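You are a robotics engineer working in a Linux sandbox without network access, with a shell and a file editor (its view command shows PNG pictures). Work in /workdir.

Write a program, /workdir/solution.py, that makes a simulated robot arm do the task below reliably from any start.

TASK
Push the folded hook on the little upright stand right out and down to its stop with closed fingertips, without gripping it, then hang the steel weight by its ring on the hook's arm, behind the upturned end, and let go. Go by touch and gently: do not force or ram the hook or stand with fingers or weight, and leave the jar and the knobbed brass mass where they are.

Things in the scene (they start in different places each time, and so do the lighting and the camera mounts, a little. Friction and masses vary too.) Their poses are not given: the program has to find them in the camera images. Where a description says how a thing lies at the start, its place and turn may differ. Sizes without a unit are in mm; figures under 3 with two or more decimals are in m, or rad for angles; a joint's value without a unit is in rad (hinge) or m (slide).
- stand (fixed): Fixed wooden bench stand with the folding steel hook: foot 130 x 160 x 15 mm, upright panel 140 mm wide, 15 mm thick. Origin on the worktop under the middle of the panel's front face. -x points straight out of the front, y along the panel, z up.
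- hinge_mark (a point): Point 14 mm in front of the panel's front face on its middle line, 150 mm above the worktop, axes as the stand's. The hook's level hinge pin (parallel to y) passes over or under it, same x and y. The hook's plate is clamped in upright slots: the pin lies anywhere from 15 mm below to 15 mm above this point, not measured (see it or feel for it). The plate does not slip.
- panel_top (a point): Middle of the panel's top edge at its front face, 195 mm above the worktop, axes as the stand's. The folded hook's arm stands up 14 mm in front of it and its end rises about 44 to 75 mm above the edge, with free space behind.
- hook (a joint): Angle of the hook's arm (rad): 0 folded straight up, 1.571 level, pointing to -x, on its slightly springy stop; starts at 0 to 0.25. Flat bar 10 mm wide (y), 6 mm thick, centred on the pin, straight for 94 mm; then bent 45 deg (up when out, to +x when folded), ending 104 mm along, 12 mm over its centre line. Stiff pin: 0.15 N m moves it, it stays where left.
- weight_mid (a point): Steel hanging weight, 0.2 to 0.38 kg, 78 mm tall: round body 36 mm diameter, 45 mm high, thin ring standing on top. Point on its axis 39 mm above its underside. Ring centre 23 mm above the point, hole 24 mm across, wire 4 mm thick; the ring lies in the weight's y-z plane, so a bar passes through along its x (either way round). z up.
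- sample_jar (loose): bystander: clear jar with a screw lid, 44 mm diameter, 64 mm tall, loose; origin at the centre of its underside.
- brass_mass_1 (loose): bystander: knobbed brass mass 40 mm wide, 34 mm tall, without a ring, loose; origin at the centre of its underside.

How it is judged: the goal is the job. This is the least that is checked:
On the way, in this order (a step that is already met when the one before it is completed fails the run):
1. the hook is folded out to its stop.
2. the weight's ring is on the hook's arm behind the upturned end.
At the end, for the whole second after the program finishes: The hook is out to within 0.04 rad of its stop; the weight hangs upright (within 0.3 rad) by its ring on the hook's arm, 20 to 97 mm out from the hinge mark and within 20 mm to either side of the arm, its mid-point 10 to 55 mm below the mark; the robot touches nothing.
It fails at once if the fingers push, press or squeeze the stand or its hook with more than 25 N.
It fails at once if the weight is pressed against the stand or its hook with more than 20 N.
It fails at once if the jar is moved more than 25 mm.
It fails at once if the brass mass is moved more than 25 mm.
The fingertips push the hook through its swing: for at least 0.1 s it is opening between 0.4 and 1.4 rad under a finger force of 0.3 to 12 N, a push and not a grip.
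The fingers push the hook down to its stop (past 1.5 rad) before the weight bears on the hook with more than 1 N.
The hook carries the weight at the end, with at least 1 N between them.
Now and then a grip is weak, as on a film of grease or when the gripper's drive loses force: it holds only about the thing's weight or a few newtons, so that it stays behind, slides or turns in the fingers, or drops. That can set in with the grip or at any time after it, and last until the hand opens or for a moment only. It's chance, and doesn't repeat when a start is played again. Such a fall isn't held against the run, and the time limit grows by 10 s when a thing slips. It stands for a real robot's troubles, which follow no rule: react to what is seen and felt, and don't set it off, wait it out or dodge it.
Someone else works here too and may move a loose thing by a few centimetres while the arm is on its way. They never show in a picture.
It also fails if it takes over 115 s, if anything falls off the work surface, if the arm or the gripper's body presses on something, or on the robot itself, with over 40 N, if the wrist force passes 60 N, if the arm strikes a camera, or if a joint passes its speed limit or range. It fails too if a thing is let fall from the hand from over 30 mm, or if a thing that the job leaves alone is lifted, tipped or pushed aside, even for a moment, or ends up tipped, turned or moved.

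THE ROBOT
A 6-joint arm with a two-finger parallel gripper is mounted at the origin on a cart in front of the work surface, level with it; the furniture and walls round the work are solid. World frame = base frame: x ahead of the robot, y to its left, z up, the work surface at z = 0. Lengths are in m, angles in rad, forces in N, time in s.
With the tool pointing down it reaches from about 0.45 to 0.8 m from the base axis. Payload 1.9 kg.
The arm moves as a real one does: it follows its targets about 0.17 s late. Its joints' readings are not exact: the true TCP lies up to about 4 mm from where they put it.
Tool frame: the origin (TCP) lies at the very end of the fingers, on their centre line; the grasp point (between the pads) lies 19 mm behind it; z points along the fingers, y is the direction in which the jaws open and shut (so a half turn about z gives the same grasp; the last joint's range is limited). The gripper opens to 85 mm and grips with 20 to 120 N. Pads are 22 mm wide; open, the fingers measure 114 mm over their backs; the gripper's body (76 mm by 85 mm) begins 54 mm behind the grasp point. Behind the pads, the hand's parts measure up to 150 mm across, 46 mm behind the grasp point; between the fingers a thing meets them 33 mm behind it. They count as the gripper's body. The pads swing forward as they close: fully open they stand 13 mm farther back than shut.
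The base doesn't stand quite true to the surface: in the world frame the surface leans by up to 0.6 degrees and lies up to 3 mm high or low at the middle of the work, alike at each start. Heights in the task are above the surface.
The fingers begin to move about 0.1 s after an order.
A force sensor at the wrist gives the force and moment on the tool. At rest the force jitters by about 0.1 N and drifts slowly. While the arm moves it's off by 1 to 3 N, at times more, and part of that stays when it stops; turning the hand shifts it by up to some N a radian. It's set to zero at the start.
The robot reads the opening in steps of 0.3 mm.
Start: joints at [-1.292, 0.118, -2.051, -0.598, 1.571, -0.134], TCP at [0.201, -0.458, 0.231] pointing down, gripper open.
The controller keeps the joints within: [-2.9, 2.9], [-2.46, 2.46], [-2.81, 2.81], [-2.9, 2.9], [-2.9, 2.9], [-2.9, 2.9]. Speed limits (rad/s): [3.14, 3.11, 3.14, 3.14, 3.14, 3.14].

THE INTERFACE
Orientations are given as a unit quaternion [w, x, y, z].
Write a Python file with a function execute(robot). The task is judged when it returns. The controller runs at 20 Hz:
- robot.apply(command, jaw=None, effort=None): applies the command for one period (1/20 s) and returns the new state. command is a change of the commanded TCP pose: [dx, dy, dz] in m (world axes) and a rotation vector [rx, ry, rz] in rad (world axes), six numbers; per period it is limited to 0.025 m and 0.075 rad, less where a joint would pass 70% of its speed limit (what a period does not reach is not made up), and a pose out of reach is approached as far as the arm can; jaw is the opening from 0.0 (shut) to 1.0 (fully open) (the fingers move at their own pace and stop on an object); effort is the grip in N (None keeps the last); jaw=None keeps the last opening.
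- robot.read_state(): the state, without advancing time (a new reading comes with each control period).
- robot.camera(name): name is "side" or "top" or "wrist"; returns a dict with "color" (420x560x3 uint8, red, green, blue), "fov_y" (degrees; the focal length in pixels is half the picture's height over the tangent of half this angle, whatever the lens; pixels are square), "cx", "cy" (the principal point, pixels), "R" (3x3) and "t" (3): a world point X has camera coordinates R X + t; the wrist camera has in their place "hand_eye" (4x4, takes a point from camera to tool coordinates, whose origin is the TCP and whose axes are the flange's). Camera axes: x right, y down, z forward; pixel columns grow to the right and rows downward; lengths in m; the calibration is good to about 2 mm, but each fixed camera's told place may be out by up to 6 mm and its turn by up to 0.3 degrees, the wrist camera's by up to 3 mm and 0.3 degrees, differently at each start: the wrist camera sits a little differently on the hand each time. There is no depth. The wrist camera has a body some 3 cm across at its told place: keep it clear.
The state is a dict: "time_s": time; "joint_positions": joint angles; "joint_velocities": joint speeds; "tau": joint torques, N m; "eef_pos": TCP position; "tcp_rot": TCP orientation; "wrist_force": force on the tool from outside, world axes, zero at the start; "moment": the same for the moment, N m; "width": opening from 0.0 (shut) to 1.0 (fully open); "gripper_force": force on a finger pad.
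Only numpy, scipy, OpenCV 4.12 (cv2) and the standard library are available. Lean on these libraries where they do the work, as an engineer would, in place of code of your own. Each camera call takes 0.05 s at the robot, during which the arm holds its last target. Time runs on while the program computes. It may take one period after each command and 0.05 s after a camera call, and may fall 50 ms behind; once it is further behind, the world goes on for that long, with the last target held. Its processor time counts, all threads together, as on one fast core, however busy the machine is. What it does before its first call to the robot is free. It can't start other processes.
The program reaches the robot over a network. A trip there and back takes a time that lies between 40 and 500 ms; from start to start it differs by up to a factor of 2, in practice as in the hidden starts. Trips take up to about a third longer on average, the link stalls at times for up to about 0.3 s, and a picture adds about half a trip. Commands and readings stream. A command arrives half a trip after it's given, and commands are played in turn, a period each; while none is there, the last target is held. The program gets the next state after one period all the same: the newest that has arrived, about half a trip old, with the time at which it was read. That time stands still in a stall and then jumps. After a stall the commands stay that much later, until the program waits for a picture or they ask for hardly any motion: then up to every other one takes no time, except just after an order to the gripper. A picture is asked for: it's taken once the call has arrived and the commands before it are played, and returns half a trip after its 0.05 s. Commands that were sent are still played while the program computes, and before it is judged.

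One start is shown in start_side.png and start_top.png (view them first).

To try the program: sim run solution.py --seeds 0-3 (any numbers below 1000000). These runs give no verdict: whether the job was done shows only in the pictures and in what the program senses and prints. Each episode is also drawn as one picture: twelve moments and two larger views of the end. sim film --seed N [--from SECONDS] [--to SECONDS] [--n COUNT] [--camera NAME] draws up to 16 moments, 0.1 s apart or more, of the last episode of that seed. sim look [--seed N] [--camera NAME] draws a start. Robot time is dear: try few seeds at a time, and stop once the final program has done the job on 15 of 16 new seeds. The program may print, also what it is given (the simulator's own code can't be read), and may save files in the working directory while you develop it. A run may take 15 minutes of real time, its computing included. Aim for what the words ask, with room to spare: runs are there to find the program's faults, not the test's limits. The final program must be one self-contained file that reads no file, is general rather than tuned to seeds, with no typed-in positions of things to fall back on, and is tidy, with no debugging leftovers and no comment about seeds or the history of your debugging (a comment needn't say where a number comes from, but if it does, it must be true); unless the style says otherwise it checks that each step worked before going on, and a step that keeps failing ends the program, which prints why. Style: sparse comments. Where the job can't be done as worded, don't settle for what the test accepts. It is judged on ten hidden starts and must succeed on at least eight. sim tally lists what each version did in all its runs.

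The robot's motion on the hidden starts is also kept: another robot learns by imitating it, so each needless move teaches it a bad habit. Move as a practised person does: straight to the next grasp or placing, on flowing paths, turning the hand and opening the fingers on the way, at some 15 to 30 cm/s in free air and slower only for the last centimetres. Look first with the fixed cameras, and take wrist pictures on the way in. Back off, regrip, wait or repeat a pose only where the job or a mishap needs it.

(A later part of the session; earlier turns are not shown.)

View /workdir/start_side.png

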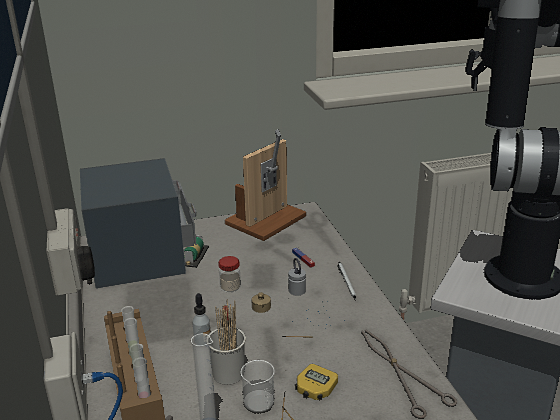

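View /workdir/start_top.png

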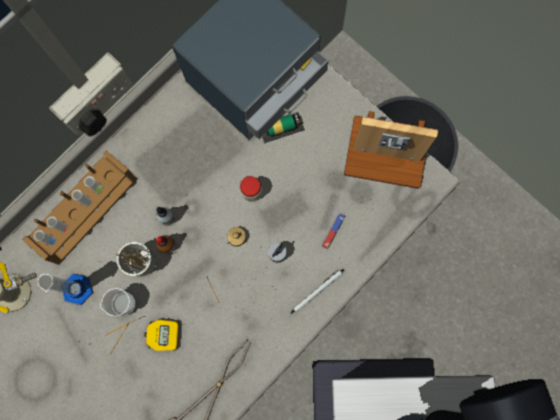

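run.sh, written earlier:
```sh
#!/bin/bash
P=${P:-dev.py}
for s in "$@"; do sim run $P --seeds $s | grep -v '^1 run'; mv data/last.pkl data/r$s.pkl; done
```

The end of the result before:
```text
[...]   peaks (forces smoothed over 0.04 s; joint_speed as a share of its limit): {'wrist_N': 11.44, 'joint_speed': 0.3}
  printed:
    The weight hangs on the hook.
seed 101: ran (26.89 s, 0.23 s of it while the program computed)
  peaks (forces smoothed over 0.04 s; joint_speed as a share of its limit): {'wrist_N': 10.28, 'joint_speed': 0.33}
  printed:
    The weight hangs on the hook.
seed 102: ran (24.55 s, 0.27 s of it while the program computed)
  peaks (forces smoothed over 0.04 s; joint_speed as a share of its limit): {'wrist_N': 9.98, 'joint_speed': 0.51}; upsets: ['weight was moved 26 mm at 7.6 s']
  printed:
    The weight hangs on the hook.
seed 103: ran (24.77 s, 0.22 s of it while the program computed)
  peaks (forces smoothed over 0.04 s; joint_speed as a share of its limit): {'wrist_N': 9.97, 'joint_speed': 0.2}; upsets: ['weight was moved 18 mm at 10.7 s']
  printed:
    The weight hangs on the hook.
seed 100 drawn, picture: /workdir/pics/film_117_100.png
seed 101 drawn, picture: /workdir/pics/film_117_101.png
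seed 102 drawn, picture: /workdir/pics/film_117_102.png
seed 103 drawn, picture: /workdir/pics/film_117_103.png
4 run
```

```bash
cd /workdir && sim run solution.py --seeds 104-109 | grep -v drawn
```

View /workdir/pics/film_117_102.png

```text
seed 104: ran (28.72 s, 0.24 s of it while the program computed)
  peaks (forces smoothed over 0.04 s; joint_speed as a share of its limit): {'wrist_N': 11.12, 'joint_speed': 0.44}
  printed:
    The weight hangs on the hook.
seed 105: ran (26.93 s, 0.28 s of it while the program computed)
  peaks (forces smoothed over 0.04 s; joint_speed as a share of its limit): {'wrist_N': 10.41, 'joint_speed': 0.28}; upsets: ['weight was moved 29 mm at 8.7 s']
  printed:
    The weight hangs on the hook.
seed 106: ran (26.77 s, 0.23 s of it while the program computed)
  peaks (forces smoothed over 0.04 s; joint_speed as a share of its limit): {'wrist_N': 9.32, 'joint_speed': 0.33}
  printed:
    The weight hangs on the hook.
seed 107: ran (38.36 s, 0.31 s of it while the program computed)
  peaks (forces smoothed over 0.04 s; joint_speed as a share of its limit): {'wrist_N': 9.92, 'joint_speed': 0.42}
  printed:
    The weight is not on the hook yet; looking for it again.
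    The weight is not on the hook yet; looking for it again.
    The weight hangs on the hook.
seed 108: ran (25.32 s, 0.23 s of it while the program computed)
  peaks (forces smoothed over 0.04 s; joint_speed as a share of its limit): {'wrist_N': 9.5, 'joint_speed': 0.24}; upsets: ['weight was moved 27 mm at 11.6 s']
  printed:
    The weight hangs on the hook.
seed 109: ran (26.27 s, 0.22 s of it while the program computed)
  peaks (forces smoothed over 0.04 s; joint_speed as a share of its limit): {'wrist_N': 9.04, 'joint_speed': 0.28}
  printed:
    The weight hangs on the hook.
6 run
```

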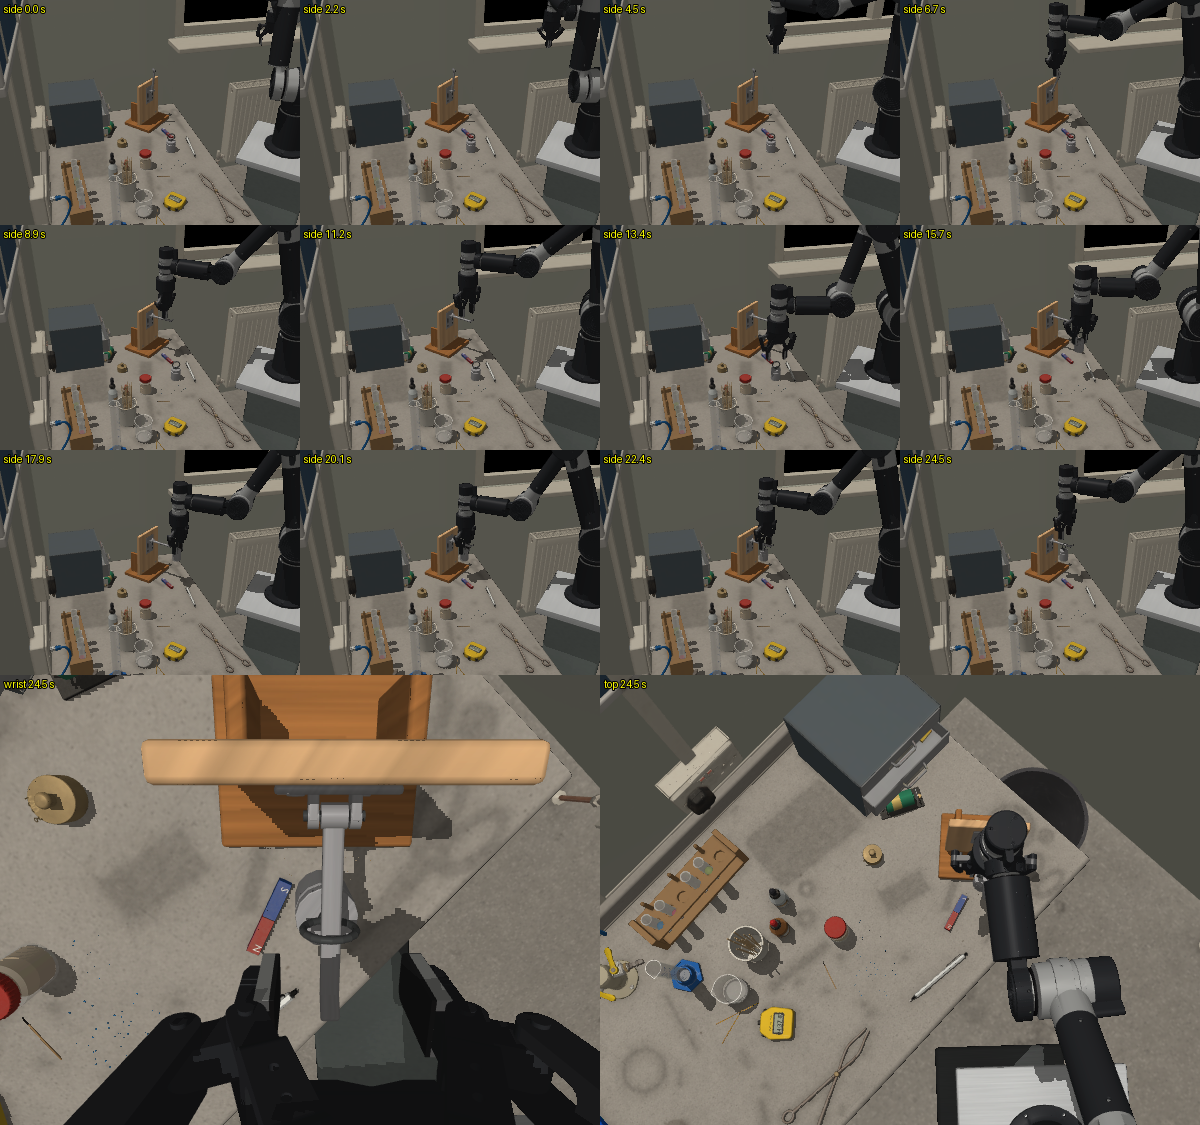

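```bash
cd /workdir && sim film --seed 107 --from 14 --to 29 --n 16 --camera wrist
```

```text
picture: /workdir/pics/part_5_107.png
```

View /workdir/pics/part_5_107.png

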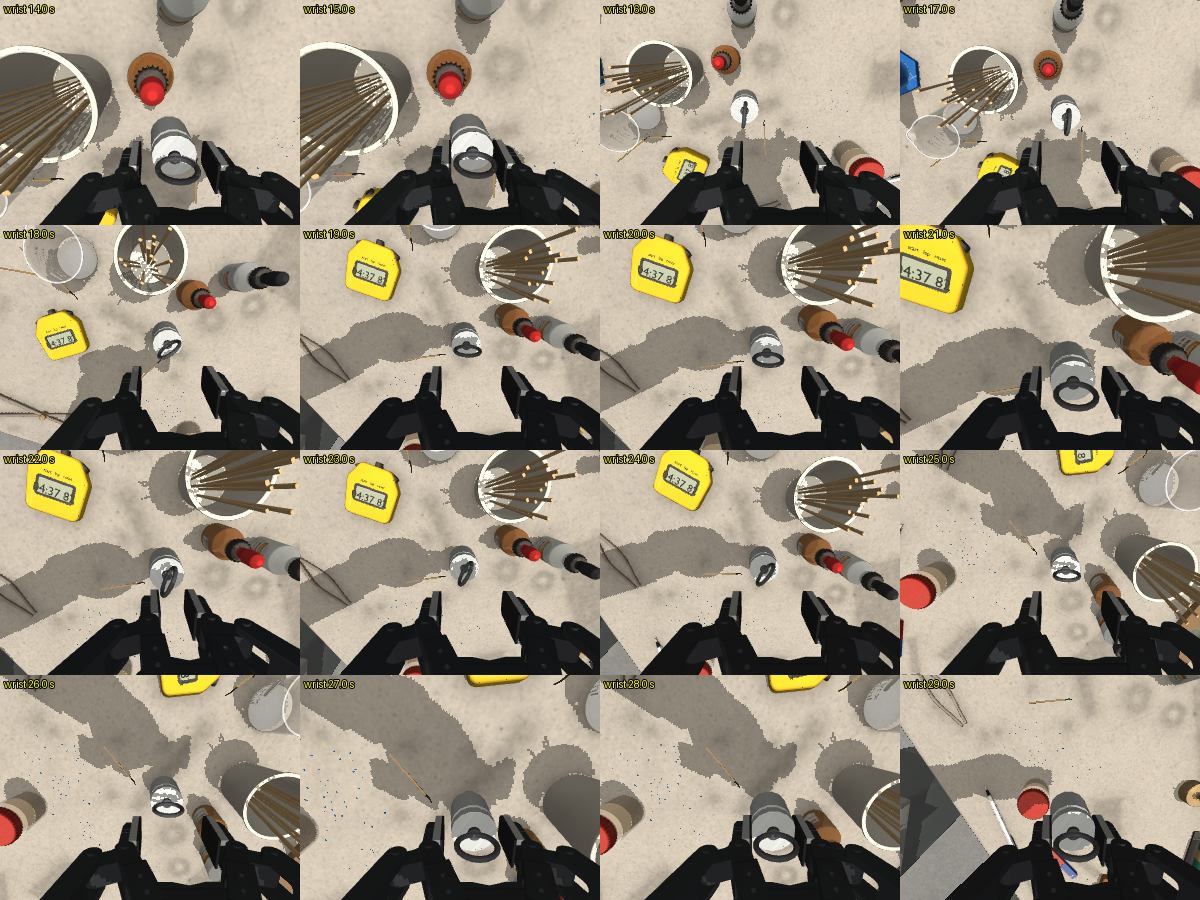

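```bash
cd /workdir && ./run.sh 107; cat tr.py; python3 tr.py 107 13.8 16.5 1
```

```bash
cd /workdir && python3 - <<'E'
import pickle,numpy as np,glob
for k in [*range(1,25),50,107]:
    log,S=pickle.load(open(f'data/r{k}.pkl','rb'))
    i=next(i for i,l in enumerate(log) if l[2]['gripper_force']>13 and l[2]['width']>.3)
    print(k,'z',round(log[i][2]['eef_pos'][2],4),'F',[round(l[2]['gripper_force']) for l in log[i:i+14]],'w',[round(l[2]['width']*85,1) for l in log[i:i+30:6]],'load',round(log[i+45][2]['wrist_force'][2]-log[i-8][2]['wrist_force'][2],1))
E
```

```text
seed 107: ran (25.45 s, 0.28 s of it while the program computed)
  peaks (forces smoothed over 0.04 s; joint_speed as a share of its limit): {'wrist_N': 9.99, 'joint_speed': 0.2}
  printed:
    5.0 find_hook 0.1429885355751546
    9.9 feel_down 0.14973302289343654
    13.0 standing_ring [ 0.3727  0.4463  0.0616  0.3721 -0.0003 -0.0033]
    18.2 ring_near [ 0.4241  0.0812  0.1567  0.1613 -0.0038  0.    ]
    21.5 feel_down 0.10876856134860713
    24.0 ring_near [ 0.516   0.0654  0.1393  0.1497 -0.006  -0.0087]
    The weight hangs on the hook.
seed 107 drawn, picture: /workdir/pics/film_124_107.png
import pickle,sys,numpy as np
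np.set_printoptions(precision=1,suppress=True,linewidth=200,floatmode='fixed')
log,shots=pickle.load(open(f'data/r{sys.argv[1]}.pkl','rb')); a,b=map(float,sys.argv[2:4]); n=int(sys.argv[4]) if len(sys.argv)>4 else 1
for p,j,s in log[::n]:
    if a<=s['time_s']<=b: print('%.2f'%s['time_s'],p*1e3,s['eef_pos']*1e3,s['wrist_force'],'%.1f %.1f'%(s['width']*85,s['gripper_force']))
13.84 [372.6 446.3  37.2] [373.5 447.5  74.7] [ 0.6  0.6 -0.1] 50.1 0.0
13.89 [372.6 446.3  35.0] [373.3 447.4  68.3] [ 0.9  0.4 -0.2] 50.1 0.0
13.92 [372.6 446.3  33.1] [373.3 447.3  65.3] [0.2 0.4 0.1] 50.1 0.0
13.97 [372.6 446.3  31.4] [373.2 447.2  60.0] [ 0.4  0.8 -0.8] 50.1 0.0
14.03 [372.6 446.3  30.6] [373.1 447.1  54.0] [ 1.0  0.4 -0.2] 50.1 0.0
14.08 [372.6 446.3  30.6] [372.9 447.0  50.1] [ 0.6  0.4 -0.5] 50.1 0.0
14.14 [372.6 446.3  30.6] [372.8 446.8  46.1] [0.2 0.7 0.1] 50.1 0.0
14.19 [372.6 446.3  30.6] [372.7 446.8  43.0] [0.8 0.8 0.5] 50.1 0.0
14.23 [372.6 446.3  30.6] [372.7 446.7  40.6] [ 0.9  0.7 -0.2] 50.1 0.0
14.28 [372.6 446.3  30.6] [372.6 446.6  38.1] [0.2 1.0 0.1] 50.1 0.0
14.29 [372.6 446.3  30.6] [372.6 446.7  37.8] [-0.1  0.8 -0.0] 50.1 0.0
14.34 [372.6 446.3  30.6] [372.6 446.6  35.7] [0.5 0.5 0.1] 50.1 0.0
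14.39 [372.6 446.3  30.6] [372.5 446.5  33.8] [ 0.6  0.4 -0.4] 50.1 0.0
14.48 [372.6 446.3  30.6] [372.4 446.4  31.9] [ 0.7  0.5 -0.2] 50.1 0.0
14.53 [372.6 446.3  30.6] [372.4 446.4  31.6] [ 0.8  1.0 -0.1] 50.1 0.0
14.58 [372.6 446.3  30.6] [372.4 446.5  31.5] [ 0.7  1.0 -0.1] 50.1 0.0
14.62 [372.6 446.3  30.6] [372.5 446.5  31.6] [ 0.7  0.8 -0.0] 50.1 0.0
14.68 [372.6 446.3  30.6] [372.5 446.5  31.6] [0.7 1.1 0.0] 50.1 0.0
14.72 [372.6 446.3  30.6] [372.5 446.6  31.6] [ 0.9  0.9 -0.1] 45.4 0.0
14.77 [372.6 446.3  30.6] [372.5 446.5  31.5] [ 0.8  0.9 -0.2] 38.0 0.0
14.82 [372.6 446.3  30.6] [372.8 446.7  31.9] [-0.5  0.6  5.4] 33.5 38.6
14.88 [372.6 446.3  31.8] [372.9 446.8  31.9] [0.3 0.2 3.6] 33.5 39.0
14.90 [372.6 446.3  33.7] [372.8 446.8  31.9] [0.3 0.4 3.6] 33.5 39.0
14.95 [372.7 446.2  37.4] [372.8 446.8  31.9] [0.2 0.6 3.8] 33.5 39.0
15.02 [372.7 446.0  42.6] [372.8 446.8  31.9] [0.3 0.5 3.8] 33.5 39.0
15.07 [372.7 445.5  49.4] [372.8 446.8  31.9] [0.2 0.3 3.5] 33.5 39.0
15.14 [372.8 444.5  57.5] [372.8 446.8  31.9] [0.3 0.5 3.7] 33.5 39.0
15.18 [373.0 442.7  67.1] [372.8 446.8  31.9] [0.2 0.1 5.4] 33.5 39.2
15.22 [373.2 439.9  77.7] [372.9 446.8  31.9] [0.4 0.3 5.4] 33.5 39.2
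15.28 [373.5 436.1  88.0] [372.8 446.8  31.9] [0.3 0.3 5.7] 33.5 39.2
15.31 [373.9 431.2  97.8] [372.8 446.7  31.9] [1.7 2.2 4.2] 33.5 39.1
15.36 [374.5 425.2 107.0] [372.1 446.1  32.0] [ 0.7  1.5 -4.2] 33.5 39.6
15.40 [375.1 418.1 115.3] [371.1 445.1  32.8] [ 0.5  0.6 -5.1] 33.5 39.6
15.45 [375.8 409.9 122.7] [370.4 444.5  36.3] [ 0.4  0.4 -5.5] 33.5 39.6
15.53 [376.6 400.9 128.9] [370.8 444.0  47.6] [ 0.9  0.8 -2.1] 33.5 39.6
15.58 [377.4 391.2 134.1] [371.3 443.1  56.1] [ 1.0  0.2 -3.3] 33.5 39.6
15.60 [378.3 381.1 138.2] [371.4 442.7  59.2] [ 1.2  1.0 -3.4] 33.5 39.6
15.65 [379.2 370.6 141.4] [371.8 440.7  68.8] [ 0.7  1.4 -4.6] 33.5 39.6
15.74 [380.1 359.9 143.7] [372.7 434.5  87.2] [ 0.4  1.9 -3.8] 33.5 39.7
15.78 [381.0 349.0 145.3] [373.3 430.6  95.4] [ 0.8  2.3 -3.5] 33.5 39.7
15.82 [382.0 338.1 146.2] [373.7 426.8 101.6] [ 1.1  2.7 -4.1] 33.5 39.7
15.87 [382.9 327.1 146.6] [374.4 420.3 110.3] [ 2.0  1.6 -3.3] 33.5 39.7
15.93 [383.9 316.2 146.7] [375.3 411.4 119.3] [-0.3  2.0 -2.2] 33.5 39.7
15.97 [385.0 305.2 146.7] [376.2 402.8 125.9] [ 0.3  0.7 -2.9] 33.5 39.7
16.02 [386.1 294.3 146.6] [377.0 393.5 131.4] [ 0.3  0.1 -3.2] 33.5 39.7
16.07 [387.3 283.4 146.3] [377.9 383.7 135.9] [ 0.1 -0.2 -2.3] 33.5 39.7
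16.13 [388.6 272.5 146.0] [379.0 371.7 139.9] [-0.2  0.7 -2.6] 33.5 39.7
16.18 [390.0 261.6 145.6] [379.7 362.8 142.0] [ 1.0  1.2 -3.8] 33.5 39.7
16.18 [391.5 250.7 145.1] [379.7 362.8 142.0] [ 1.0  1.2 -3.8] 33.5 39.7
16.23 [393.0 239.8 144.5] [380.2 351.8 143.4] [ 0.1  0.1 -3.5] 33.5 39.7
16.27 [394.6 228.9 143.8] [380.5 340.5 143.8] [ 0.6 -0.6 -3.6] 33.5 39.7
16.38 [396.3 218.1 142.9] [382.2 318.6 144.6] [-0.3  0.9 -2.8] 33.5 39.7
16.42 [398.0 207.3 142.0] [383.1 309.5 144.7] [-0.5  1.2 -2.9] 33.5 39.7
16.47 [399.8 196.5 141.0] [384.2 298.6 144.7] [ 1.0  0.0 -4.2] 33.5 39.7
```

```text
1 z 0.0295 F [50, 49, 49, 49, 49, 49, 49, 49, 49, 49, 49, 49, 50, 50] w [33.2, 33.2, 33.2, 33.2, 33.2] load -1.6
2 z 0.0278 F [23, 49, 49, 49, 49, 49, 49, 49, 50, 50, 50, 50, 49, 50] w [34.6, 33.5, 33.5, 33.5, 33.5] load -2.5
3 z 0.0278 F [23, 49, 49, 49, 49, 49, 49, 49, 49, 49, 49, 50, 50, 50] w [34.6, 33.5, 33.5, 33.5, 33.5] load -2.5
4 z 0.028 F [49, 49, 50, 50, 50, 50, 50, 50, 50, 50, 50, 50, 50, 50] w [33.5, 33.5, 33.5, 33.5, 33.5] load -3.1
5 z 0.0299 F [50, 49, 49, 49, 49, 49, 49, 49, 49, 49, 49, 50, 50, 50] w [33.2, 33.2, 33.2, 33.2, 33.2] load -1.0
6 z 0.0303 F [49, 49, 49, 49, 50, 50, 50, 50, 50, 50, 50, 50, 50, 50] w [33.2, 33.2, 33.2, 33.2, 33.2] load -3.1
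7 z 0.0285 F [41, 40, 40, 40, 40, 40, 40, 40, 40, 40, 40, 40, 40, 40] w [33.8, 33.8, 33.8, 33.8, 33.8] load -1.9
8 z 0.0303 F [45, 49, 49, 49, 49, 49, 49, 49, 49, 49, 49, 49, 49, 50] w [33.5, 33.2, 33.2, 33.2, 33.2] load -3.1
9 z 0.0309 F [48, 48, 48, 48, 48, 48, 48, 48, 48, 49, 48, 48, 49, 49] w [33.2, 33.2, 33.2, 33.2, 33.2] load -2.7
10 z 0.0301 F [49, 49, 49, 49, 49, 49, 49, 49, 49, 50, 49, 50, 50, 50] w [33.2, 33.2, 33.2, 33.2, 33.2] load -3.4
11 z 0.03 F [49, 49, 49, 49, 49, 49, 49, 49, 49, 49, 50, 50, 50, 50] w [33.5, 33.2, 33.2, 33.2, 33.2] load -2.4
12 z 0.0285 F [48, 50, 50, 50, 50, 50, 50, 50, 50, 50, 50, 50, 50, 50] w [33.5, 33.5, 33.5, 33.5, 33.5] load -2.3
13 z 0.0288 F [22, 50, 50, 50, 50, 50, 50, 50, 50, 50, 50, 50, 50, 50] w [34.6, 33.5, 33.2, 33.2, 33.2] load -3.1
14 z 0.0315 F [49, 49, 49, 49, 49, 49, 49, 49, 49, 49, 49, 49, 49, 49] w [33.2, 33.2, 33.2, 33.0, 33.0] load -1.3
15 z 0.0324 F [49, 49, 49, 49, 49, 49, 49, 49, 49, 49, 49, 49, 49, 50] w [33.0, 33.0, 33.0, 33.0, 33.0] load -3.4
16 z 0.0304 F [48, 48, 48, 48, 48, 48, 48, 48, 48, 48, 48, 48, 49, 49] w [33.2, 33.2, 33.2, 33.2, 33.2] load -3.4
17 z 0.0295 F [46, 49, 50, 50, 50, 50, 50, 50, 50, 50, 50, 50, 50, 50] w [33.5, 33.2, 33.2, 33.2, 33.2] load -2.1
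18 z 0.0298 F [49, 49, 49, 49, 49, 49, 49, 49, 49, 49, 50, 50, 50, 50] w [33.2, 33.2, 33.2, 33.2, 33.2] load -2.5
19 z 0.0303 F [45, 49, 49, 49, 49, 49, 49, 49, 49, 49, 49, 49, 49, 50] w [33.5, 33.2, 33.2, 33.2, 33.2] load -4.5
20 z 0.0297 F [47, 50, 50, 50, 50, 50, 50, 50, 50, 50, 50, 50, 50, 50] w [33.5, 33.2, 33.2, 33.2, 33.2] load -1.8
21 z 0.0287 F [50, 50, 50, 50, 50, 50, 50, 50, 50, 50, 49, 50, 50, 50] w [33.5, 33.5, 33.5, 33.5, 33.5] load -2.4
22 z 0.0293 F [47, 50, 50, 50, 50, 50, 50, 50, 50, 50, 50, 50, 50, 50] w [33.5, 33.5, 33.2, 33.2, 33.2] load -3.4
23 z 0.0288 F [22, 49, 49, 49, 49, 49, 49, 49, 49, 50, 50, 50, 50, 50] w [34.6, 33.5, 33.2, 33.2, 33.2] load -3.2
24 z 0.0308 F [41, 39, 39, 39, 39, 39, 39, 39, 39, 39, 39, 39, 39, 39] w [33.5, 33.5, 33.5, 33.5, 33.5] load -2.8
50 z 0.0324 F [40, 40, 40, 40, 40, 40, 40, 40, 40, 40, 40, 40, 40, 40] w [33.5, 33.5, 33.5, 33.5, 33.5] load -2.9
107 z 0.0319 F [39, 39, 39, 39, 39, 39, 39, 39, 39, 39, 39, 40, 40, 40] w [33.5, 33.5, 33.5, 33.5, 33.5] load -2.0
```

```bash
cd /workdir && sim run solution.py --seeds 110-115 | grep -v drawn; python3 - <<'E'
import cv2,glob,numpy as np
ims=[]
for k in range(100,116):
    f=sorted(glob.glob(f'pics/film_*_{k}.png'),key=lambda s:int(s.split('_')[1]))[0]; im=cv2.imread(f)
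    a=im[675:1125,130:520]; b=cv2.resize(im[470:640,960:1130],(450,450),interpolation=cv2.INTER_CUBIC)[:,80:370]
    c=cv2.resize(np.hstack([a,b]),None,fx=.7,fy=.7,interpolation=cv2.INTER_AREA); cv2.putText(c,str(k),(4,20),0,.7,(0,255,255),2); ims.append(c)
cv2.imwrite('a.png',np.vstack([np.hstack(ims[i:i+4]) for i in range(0,16,4)]))
E
sim tally
```

View /workdir/a.png

```text
seed 110: ran (26.64 s, 0.34 s of it while the program computed)
  peaks (forces smoothed over 0.04 s; joint_speed as a share of its limit): {'wrist_N': 10.38, 'joint_speed': 0.24}
  printed:
    The weight hangs on the hook.
seed 111: ran (34.2 s, 0.27 s of it while the program computed)
  peaks (forces smoothed over 0.04 s; joint_speed as a share of its limit): {'wrist_N': 28.25, 'joint_speed': 0.33}
  printed:
    The ring did not go on; backing off.
    The weight hangs on the hook.
seed 112: ran (23.87 s, 0.3 s of it while the program computed)
  peaks (forces smoothed over 0.04 s; joint_speed as a share of its limit): {'wrist_N': 9.95, 'joint_speed': 0.24}
  printed:
    The weight hangs on the hook.
seed 113: ran (46.41 s, 0.45 s of it while the program computed)
  peaks (forces smoothed over 0.04 s; joint_speed as a share of its limit): {'wrist_N': 10.8, 'joint_speed': 0.51}
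  printed:
    The weight is not on the hook yet; looking for it again.
    The weight is not on the hook yet; looking for it again.
    The weight is not where it was expected; looking from above.
    The weight hangs on the hook.
seed 114: ran (44.22 s, 0.52 s of it while the program computed)
  peaks (forces smoothed over 0.04 s; joint_speed as a share of its limit): {'wrist_N': 9.97, 'joint_speed': 0.49}
  printed:
    The weight is not on the hook yet; looking for it again.
    The weight is not where it was expected; looking from above.
    The weight hangs on the hook.
seed 115: ran (28.52 s, 0.23 s of it while the program computed)
  peaks (forces smoothed over 0.04 s; joint_speed as a share of its limit): {'wrist_N': 9.31, 'joint_speed': 0.22}
  printed:
    The weight hangs on the hook.
6 run
version 1, cap.py: 66 runs, on seeds 0-23,34-73; peak wrist force 0 N, highest fall 0 mm, largest shift of a thing to be left alone 0 mm
version 2, explore.py: 1 runs, on seeds 0; peak wrist force 1 N, highest fall 0 mm, largest shift of a thing to be left alone 0 mm
version 3, explore2.py: 1 runs, on seeds 0; peak wrist force 40 N, highest fall 0 mm, largest shift of a thing to be left alone 0 mm
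version 4, dev.py: 8 runs, on seeds 0-6; peak wrist force 40 N, highest fall 0 mm, largest shift of a thing to be left alone 0 mm
version 5, dev.py: 20 runs, on seeds 1,7-24; peak wrist force 12 N, highest fall 0 mm, largest shift of a thing to be left alone 0 mm
version 6, drop.py: 4 runs, on seeds 25-27; peak wrist force 11 N, highest fall 75 mm, largest shift of a thing to be left alone 20 mm
version 7, drop.py: 11 runs, on seeds 25,27,29-33; peak wrist force 69 N, highest fall 85 mm, largest shift of a thing to be left alone 23 mm
version 8, bad.py: 1 runs, on seeds 28; peak wrist force 21 N, highest fall 0 mm, largest shift of a thing to be left alone 0 mm
version 9, dev.py: 2 runs, on seeds 50,107; peak wrist force 10 N, highest fall 0 mm, largest shift of a thing to be left alone 0 mm
version 10, solution.py as it stands: 16 runs, on seeds 100-115; peak wrist force 28 N, highest fall 0 mm, largest shift of a thing to be left alone 0 mm
```

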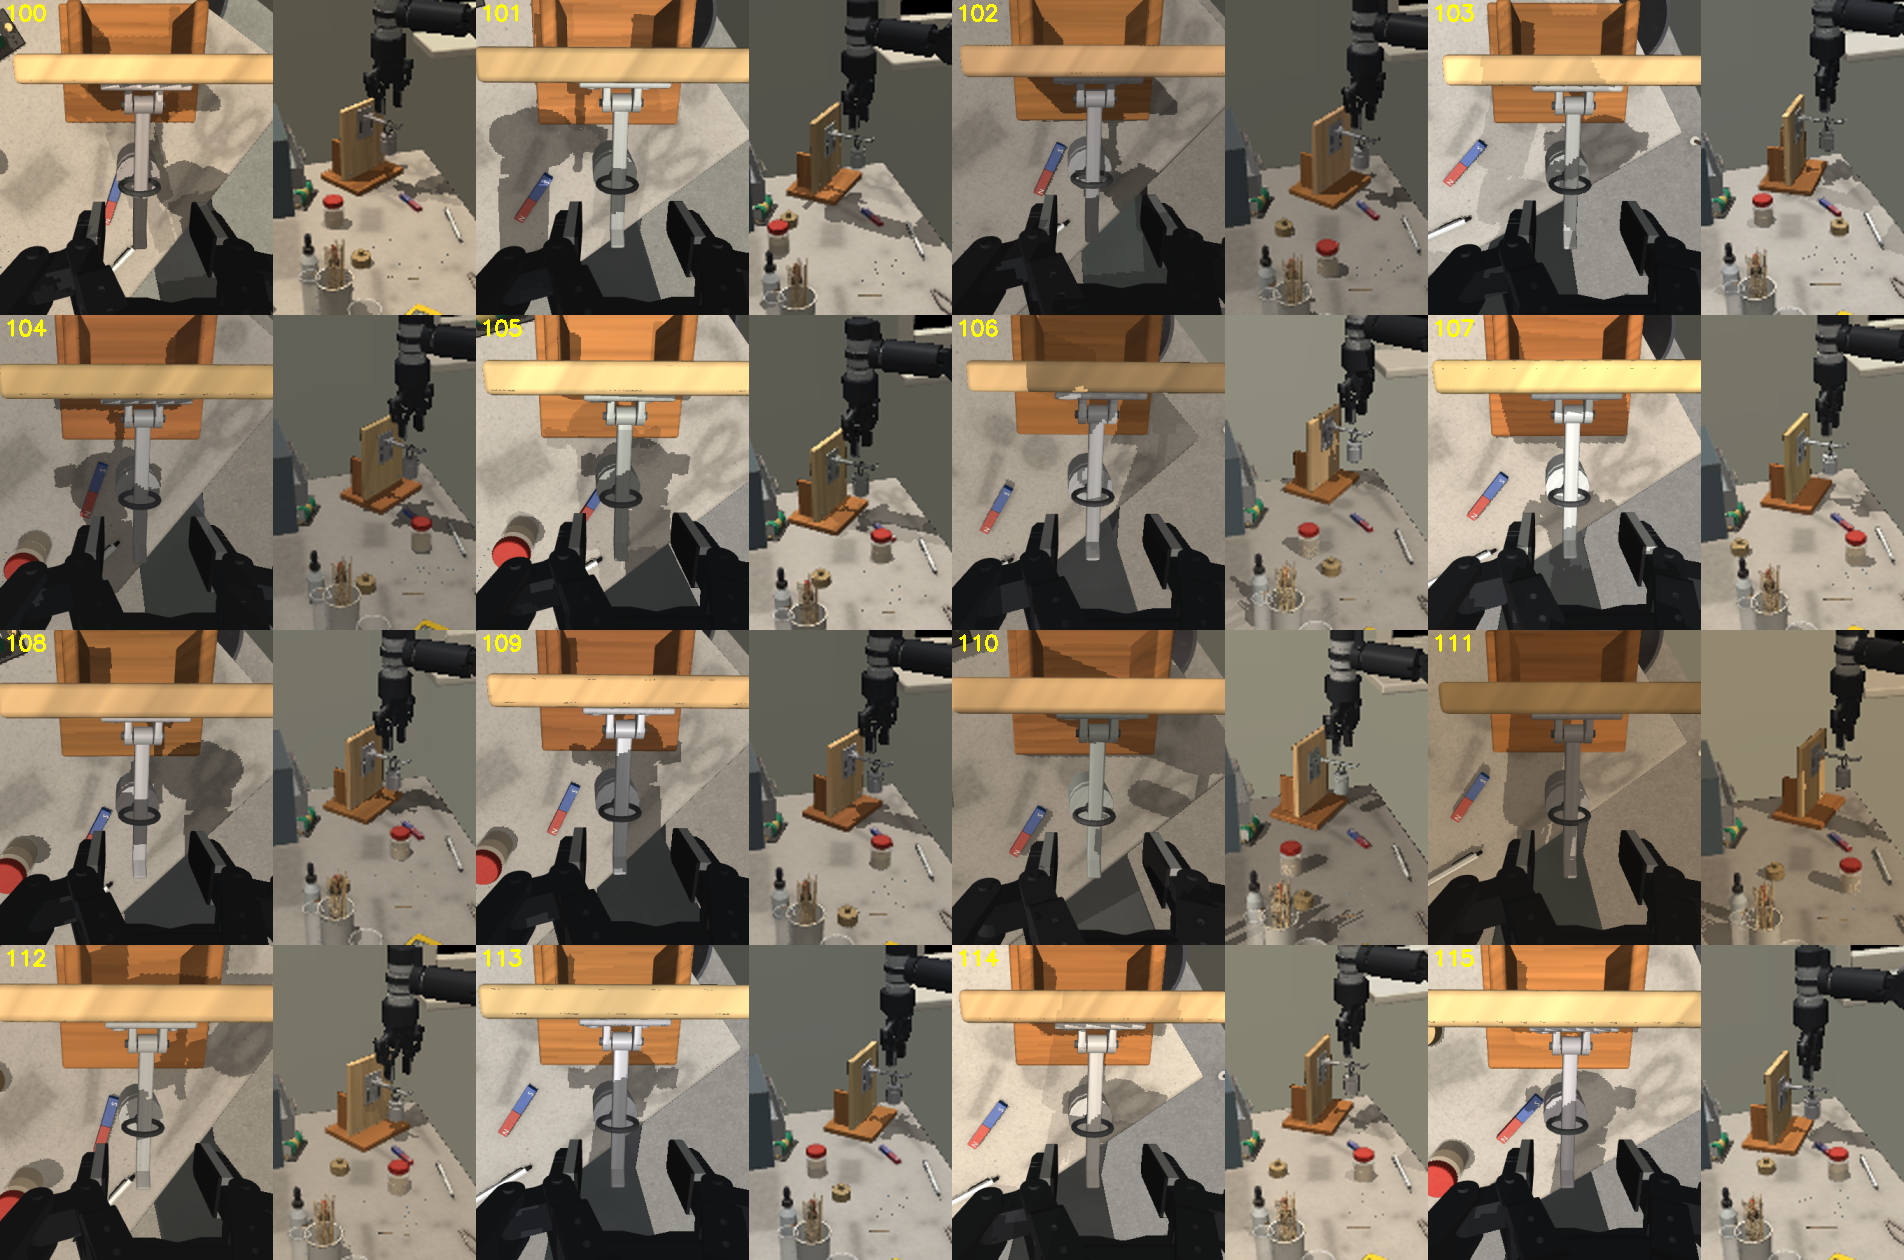

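```bash
cd /workdir && sim film --seed 111 --from 17 --to 26 --n 16 --camera wrist; sim film --seed 113 --from 13 --to 30 --n 16 --camera wrist; sim film --seed 114 --from 13 --to 25 --n 16 --camera wrist
```

```text
picture: /workdir/pics/part_6_111.png
picture: /workdir/pics/part_7_113.png
picture: /workdir/pics/part_8_114.png
```

View /workdir/pics/part_6_111.png

View /workdir/pics/part_7_113.png

View /workdir/pics/part_8_114.png

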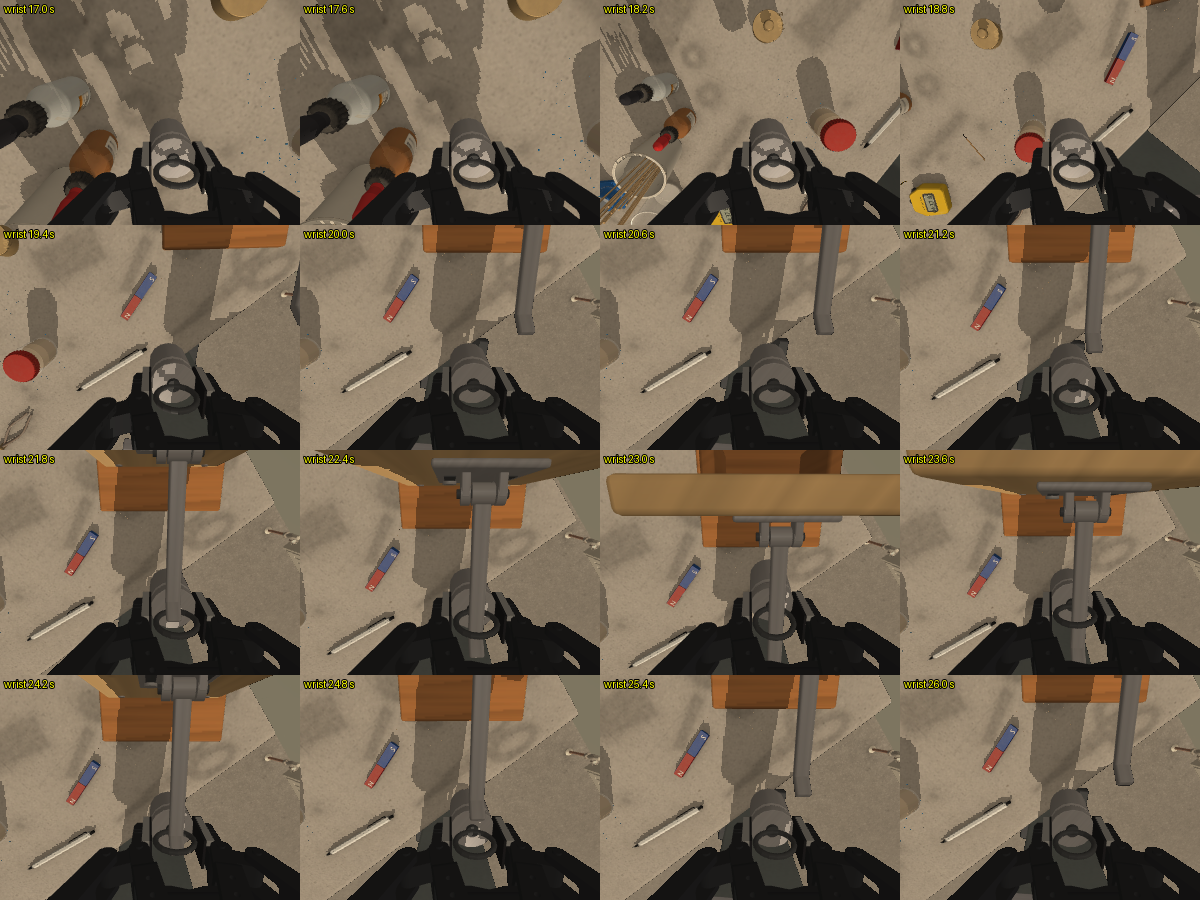

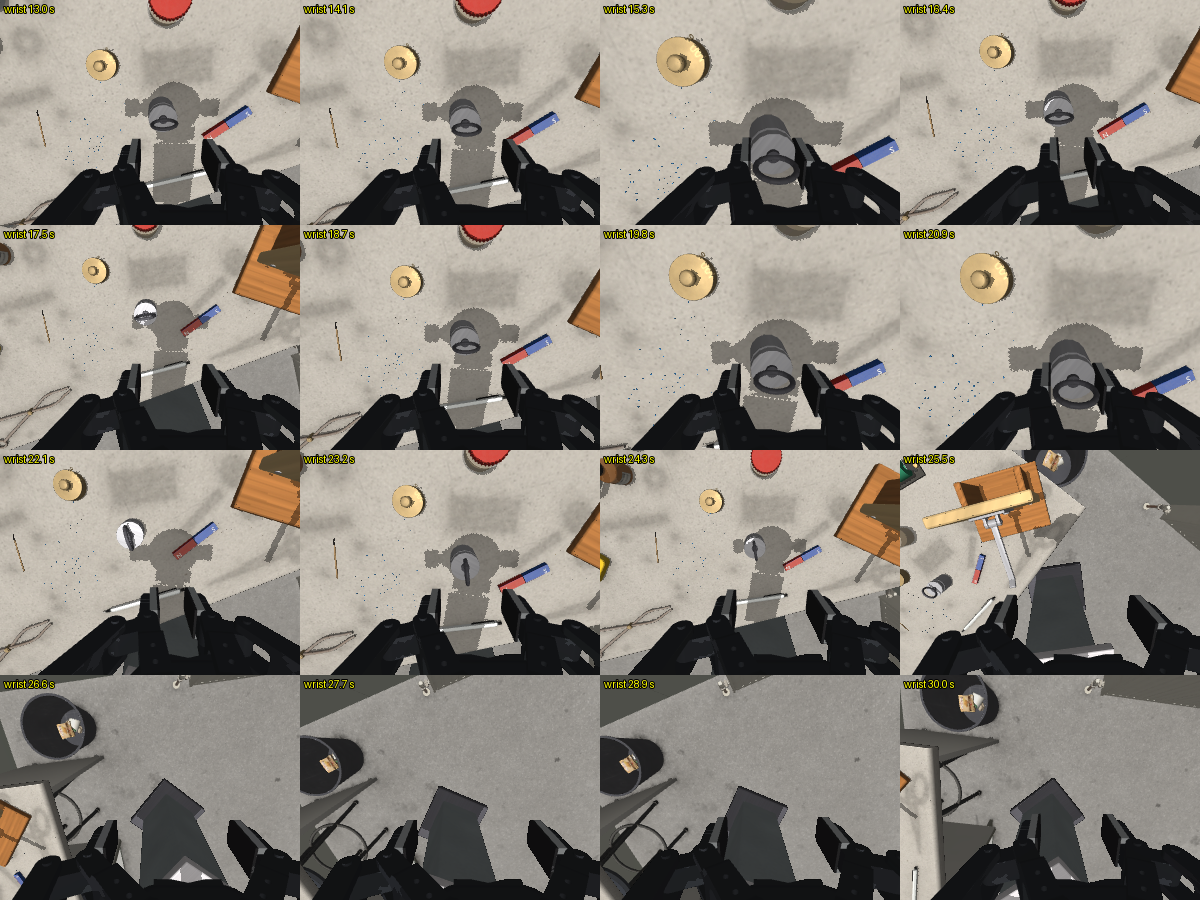

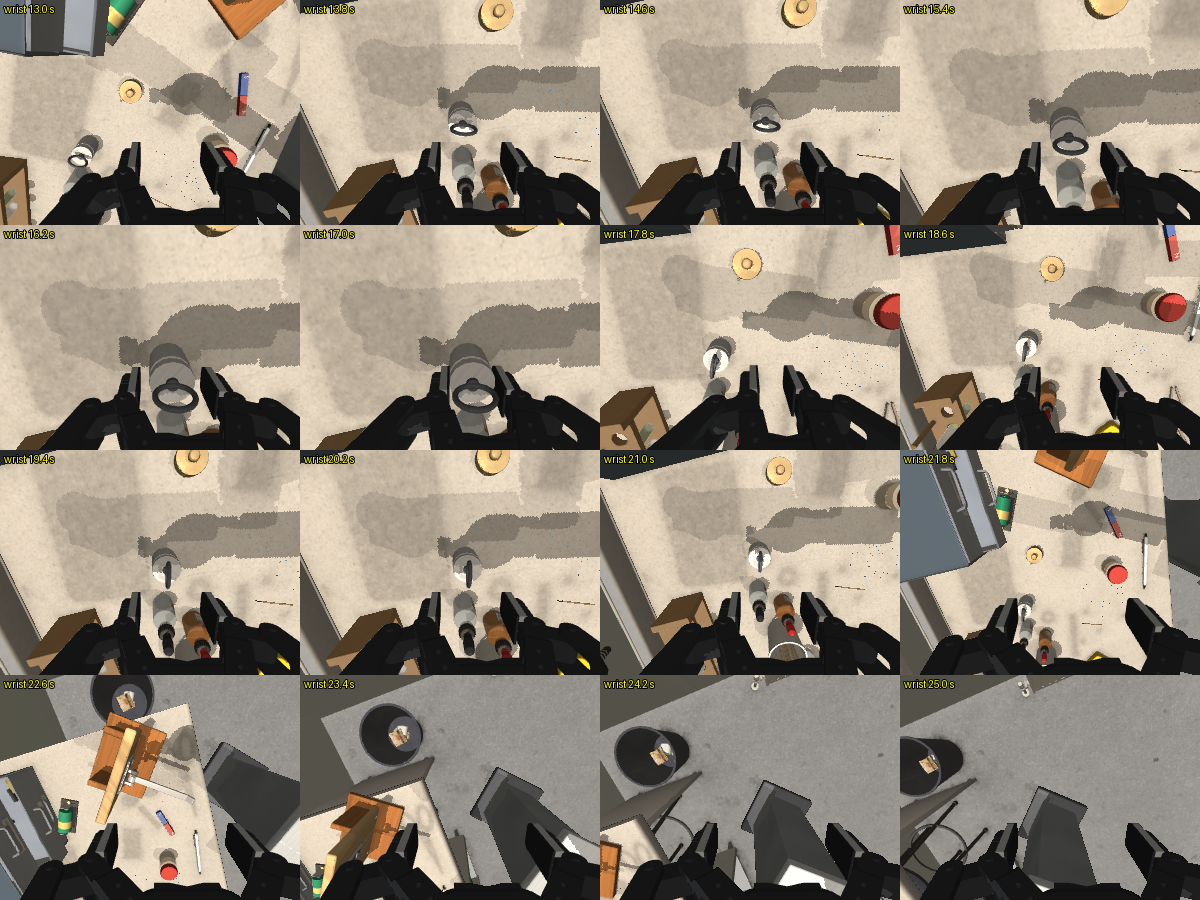

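```bash
cd /workdir && ./run.sh 111 113 114; python3 tr.py 111 20 25 2
```

```text
seed 111: ran (33.32 s, 0.33 s of it while the program computed)
  peaks (forces smoothed over 0.04 s; joint_speed as a share of its limit): {'wrist_N': 9.73, 'joint_speed': 0.33}
  printed:
    5.1 find_hook 0.15521289355620643
    11.6 feel_down 0.1579016054785924
    14.8 standing_ring [ 0.4062  0.4215  0.0612  2.7485  0.0003 -0.0026]
    The weight is not on the hook yet; looking for it again.
    20.2 standing_ring [ 0.4042  0.4192  0.06    2.7738 -0.0001  0.0043]
    25.6 ring_near [ 0.4054  0.0562  0.1638  0.1009 -0.0022  0.0118]
    29.5 feel_down 0.11805794450739611
    31.8 ring_near [ 0.4957  0.0376  0.1467  0.1076  0.0022 -0.0055]
    The weight hangs on the hook.
seed 111 drawn, picture: /workdir/pics/film_131_111.png
seed 113: ran (26.51 s, 0.36 s of it while the program computed)
  peaks (forces smoothed over 0.04 s; joint_speed as a share of its limit): {'wrist_N': 11.0, 'joint_speed': 0.25}
  printed:
    5.2 find_hook 0.1460546169903225
    11.0 feel_down 0.14866470683862185
    13.9 standing_ring [ 0.4269  0.2431  0.0596  0.4703 -0.0001 -0.007 ]
    18.6 ring_near [ 0.4026  0.0571  0.1567  0.0835 -0.0053  0.004 ]
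    22.7 feel_down 0.10634069806259852
    25.0 ring_near [ 0.4925  0.0372  0.137   0.0947 -0.006  -0.0083]
    The weight hangs on the hook.
seed 113 drawn, picture: /workdir/pics/film_132_113.png
seed 114: ran (27.61 s, 0.3 s of it while the program computed)
  peaks (forces smoothed over 0.04 s; joint_speed as a share of its limit): {'wrist_N': 10.38, 'joint_speed': 0.49}
  printed:
    4.9 find_hook 0.14993251285532164
    11.4 feel_down 0.15304379793143116
    14.7 standing_ring [0.5205 0.4306 0.0592 2.1213 0.0003 0.0013]
    20.5 ring_near [0.4287 0.049  0.1622 0.135  0.0015 0.0127]
    23.9 feel_down 0.10998510336415249
    26.1 ring_near [ 0.5175  0.0326  0.1414  0.1344  0.0042 -0.0096]
    The weight hangs on the hook.
seed 114 drawn, picture: /workdir/pics/film_133_114.png
20.27 [405.2 420.3 114.0] [405.6 420.3 117.6] [-0.1 -0.4  0.4] 50.1 0.0
20.37 [404.6 419.6 105.1] [405.6 420.3 117.6] [ 0.1 -0.3  0.3] 50.1 0.0
20.47 [404.2 419.2  90.8] [405.6 420.3 117.5] [ 0.0 -0.3  0.4] 50.1 0.0
20.57 [404.2 419.2  75.9] [405.7 420.3 117.5] [-0.2 -0.5  0.3] 50.1 0.0
20.68 [404.2 419.2  62.8] [406.6 421.1 116.8] [-0.4 -1.1  0.8] 50.1 0.0
20.77 [404.2 419.2  52.7] [407.2 421.6 112.7] [0.6 1.0 1.4] 50.1 0.0
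20.86 [404.2 419.2  44.8] [406.1 420.7 102.5] [-0.4 -0.1  1.3] 50.1 0.0
20.97 [404.2 419.2  38.6] [405.2 420.0  88.5] [-0.1 -0.8  0.7] 50.1 0.0
21.07 [404.2 419.2  33.9] [405.2 420.0  76.2] [ 0.6 -0.2  0.1] 50.1 0.0
21.14 [404.2 419.2  30.1] [405.1 419.9  66.8] [0.6 0.0 0.1] 50.1 0.0
21.27 [404.2 419.2  29.0] [404.8 419.6  53.5] [-0.1 -0.3  0.4] 50.1 0.0
21.36 [404.2 419.2  29.0] [404.5 419.4  46.1] [ 0.2  0.1 -0.1] 50.1 0.0
21.45 [404.2 419.2  29.0] [404.4 419.3  40.4] [-0.4  0.1  0.3] 50.1 0.0
21.53 [404.2 419.2  29.0] [404.4 419.3  36.2] [-0.6 -0.0  0.5] 50.1 0.0
21.67 [404.2 419.2  29.0] [404.2 419.1  31.4] [ 0.1 -0.0  0.3] 50.1 0.0
21.77 [404.2 419.2  29.0] [404.2 419.1  30.0] [ 0.3 -0.1  0.3] 50.1 0.0
21.87 [404.2 419.2  29.0] [404.3 419.2  30.0] [ 0.1 -0.1  0.3] 50.1 0.0
21.90 [404.2 419.2  29.0] [404.3 419.2  30.0] [ 0.5 -0.2  0.4] 50.1 0.0
22.07 [404.2 419.2  29.0] [404.3 419.2  29.9] [ 0.3 -0.5  0.2] 41.7 0.0
22.15 [404.2 419.2  29.0] [404.5 419.4  30.1] [-1.9 -1.8  6.0] 33.8 39.4
22.22 [404.2 419.2  32.1] [404.5 419.5  30.2] [-0.5 -0.7  4.0] 33.8 39.6
22.37 [404.2 418.9  41.0] [404.5 419.5  30.2] [0.8 0.1 1.6] 33.8 39.9
22.45 [404.0 417.4  55.9] [404.5 419.5  30.1] [1.2 0.0 1.5] 33.8 39.9
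22.52 [403.5 413.0  76.1] [404.5 419.5  30.1] [ 1.1 -0.0  1.9] 33.8 39.9
22.62 [402.7 404.5  96.3] [404.5 419.5  30.1] [1.2 0.1 4.3] 33.8 40.1
22.77 [401.3 391.7 114.1] [403.3 418.5  30.3] [ 0.3  0.1 -4.2] 33.8 40.1
22.87 [399.6 374.9 128.0] [401.8 417.3  36.7] [ 0.4 -0.0 -2.9] 33.5 39.9
22.97 [397.6 355.2 137.7] [401.7 417.0  51.7] [ 1.0 -0.2 -3.7] 33.5 40.6
23.07 [395.4 334.2 143.5] [401.4 413.2  72.3] [-0.2  0.8 -2.9] 33.5 40.7
23.17 [393.1 312.5 146.3] [401.0 406.4  90.8] [ 0.3  1.5 -3.2] 33.5 40.7
23.20 [390.9 290.6 147.0] [400.7 403.0  97.2] [ 0.4  2.2 -2.9] 33.5 40.7
23.30 [389.2 268.7 147.0] [399.7 389.9 114.6] [ 0.5  0.2 -3.3] 33.5 40.7
23.43 [388.2 246.7 146.8] [397.5 366.8 131.7] [ 0.4 -0.1 -2.9] 33.5 40.7
23.56 [387.8 224.7 146.3] [395.0 341.4 141.1] [ 0.3  0.5 -2.8] 33.5 40.7
23.66 [387.9 202.7 145.5] [391.7 319.3 143.6] [-0.0  0.5 -4.0] 33.5 40.7
23.76 [388.7 180.8 144.4] [389.4 297.4 144.9] [-1.1  0.5 -4.1] 33.5 40.7
23.82 [390.1 158.8 143.1] [388.2 282.8 145.2] [-0.8  1.1 -2.9] 33.5 40.7
23.96 [392.1 137.0 141.5] [386.4 253.7 145.2] [-0.0 -0.7 -3.8] 33.5 40.7
24.07 [394.6 115.2 139.7] [385.8 230.0 144.7] [-0.5  0.8 -3.6] 33.5 40.7
24.12 [397.7  93.6 137.6] [385.8 219.0 144.4] [ 0.2 -0.1 -3.7] 33.5 40.7
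24.23 [400.7  75.5 135.6] [386.3 193.5 143.4] [ 0.8  1.1 -2.4] 33.5 40.7
24.34 [402.9  63.3 134.2] [387.6 169.9 142.2] [-0.9  1.5 -3.1] 33.5 40.7
24.48 [404.1  57.5 133.5] [390.1 140.9 140.2] [-0.9  0.8 -2.6] 33.5 40.7
24.55 [404.4  56.1 133.3] [391.9 124.8 138.8] [ 0.8  0.5 -3.4] 33.5 40.7
24.65 [404.4  56.1 133.3] [394.8 103.5 137.2] [-0.7 -0.6 -4.8] 33.5 40.7
24.76 [404.4  56.1 133.3] [398.4  83.4 136.7] [-0.4 -0.9 -2.8] 33.5 40.7
24.88 [404.4  56.1 133.3] [401.1  68.1 135.3] [ 0.4 -1.5 -3.7] 33.5 40.7
24.90 [404.4  56.1 133.3] [401.5  65.8 135.0] [ 0.1 -1.2 -3.6] 33.5 40.7
```

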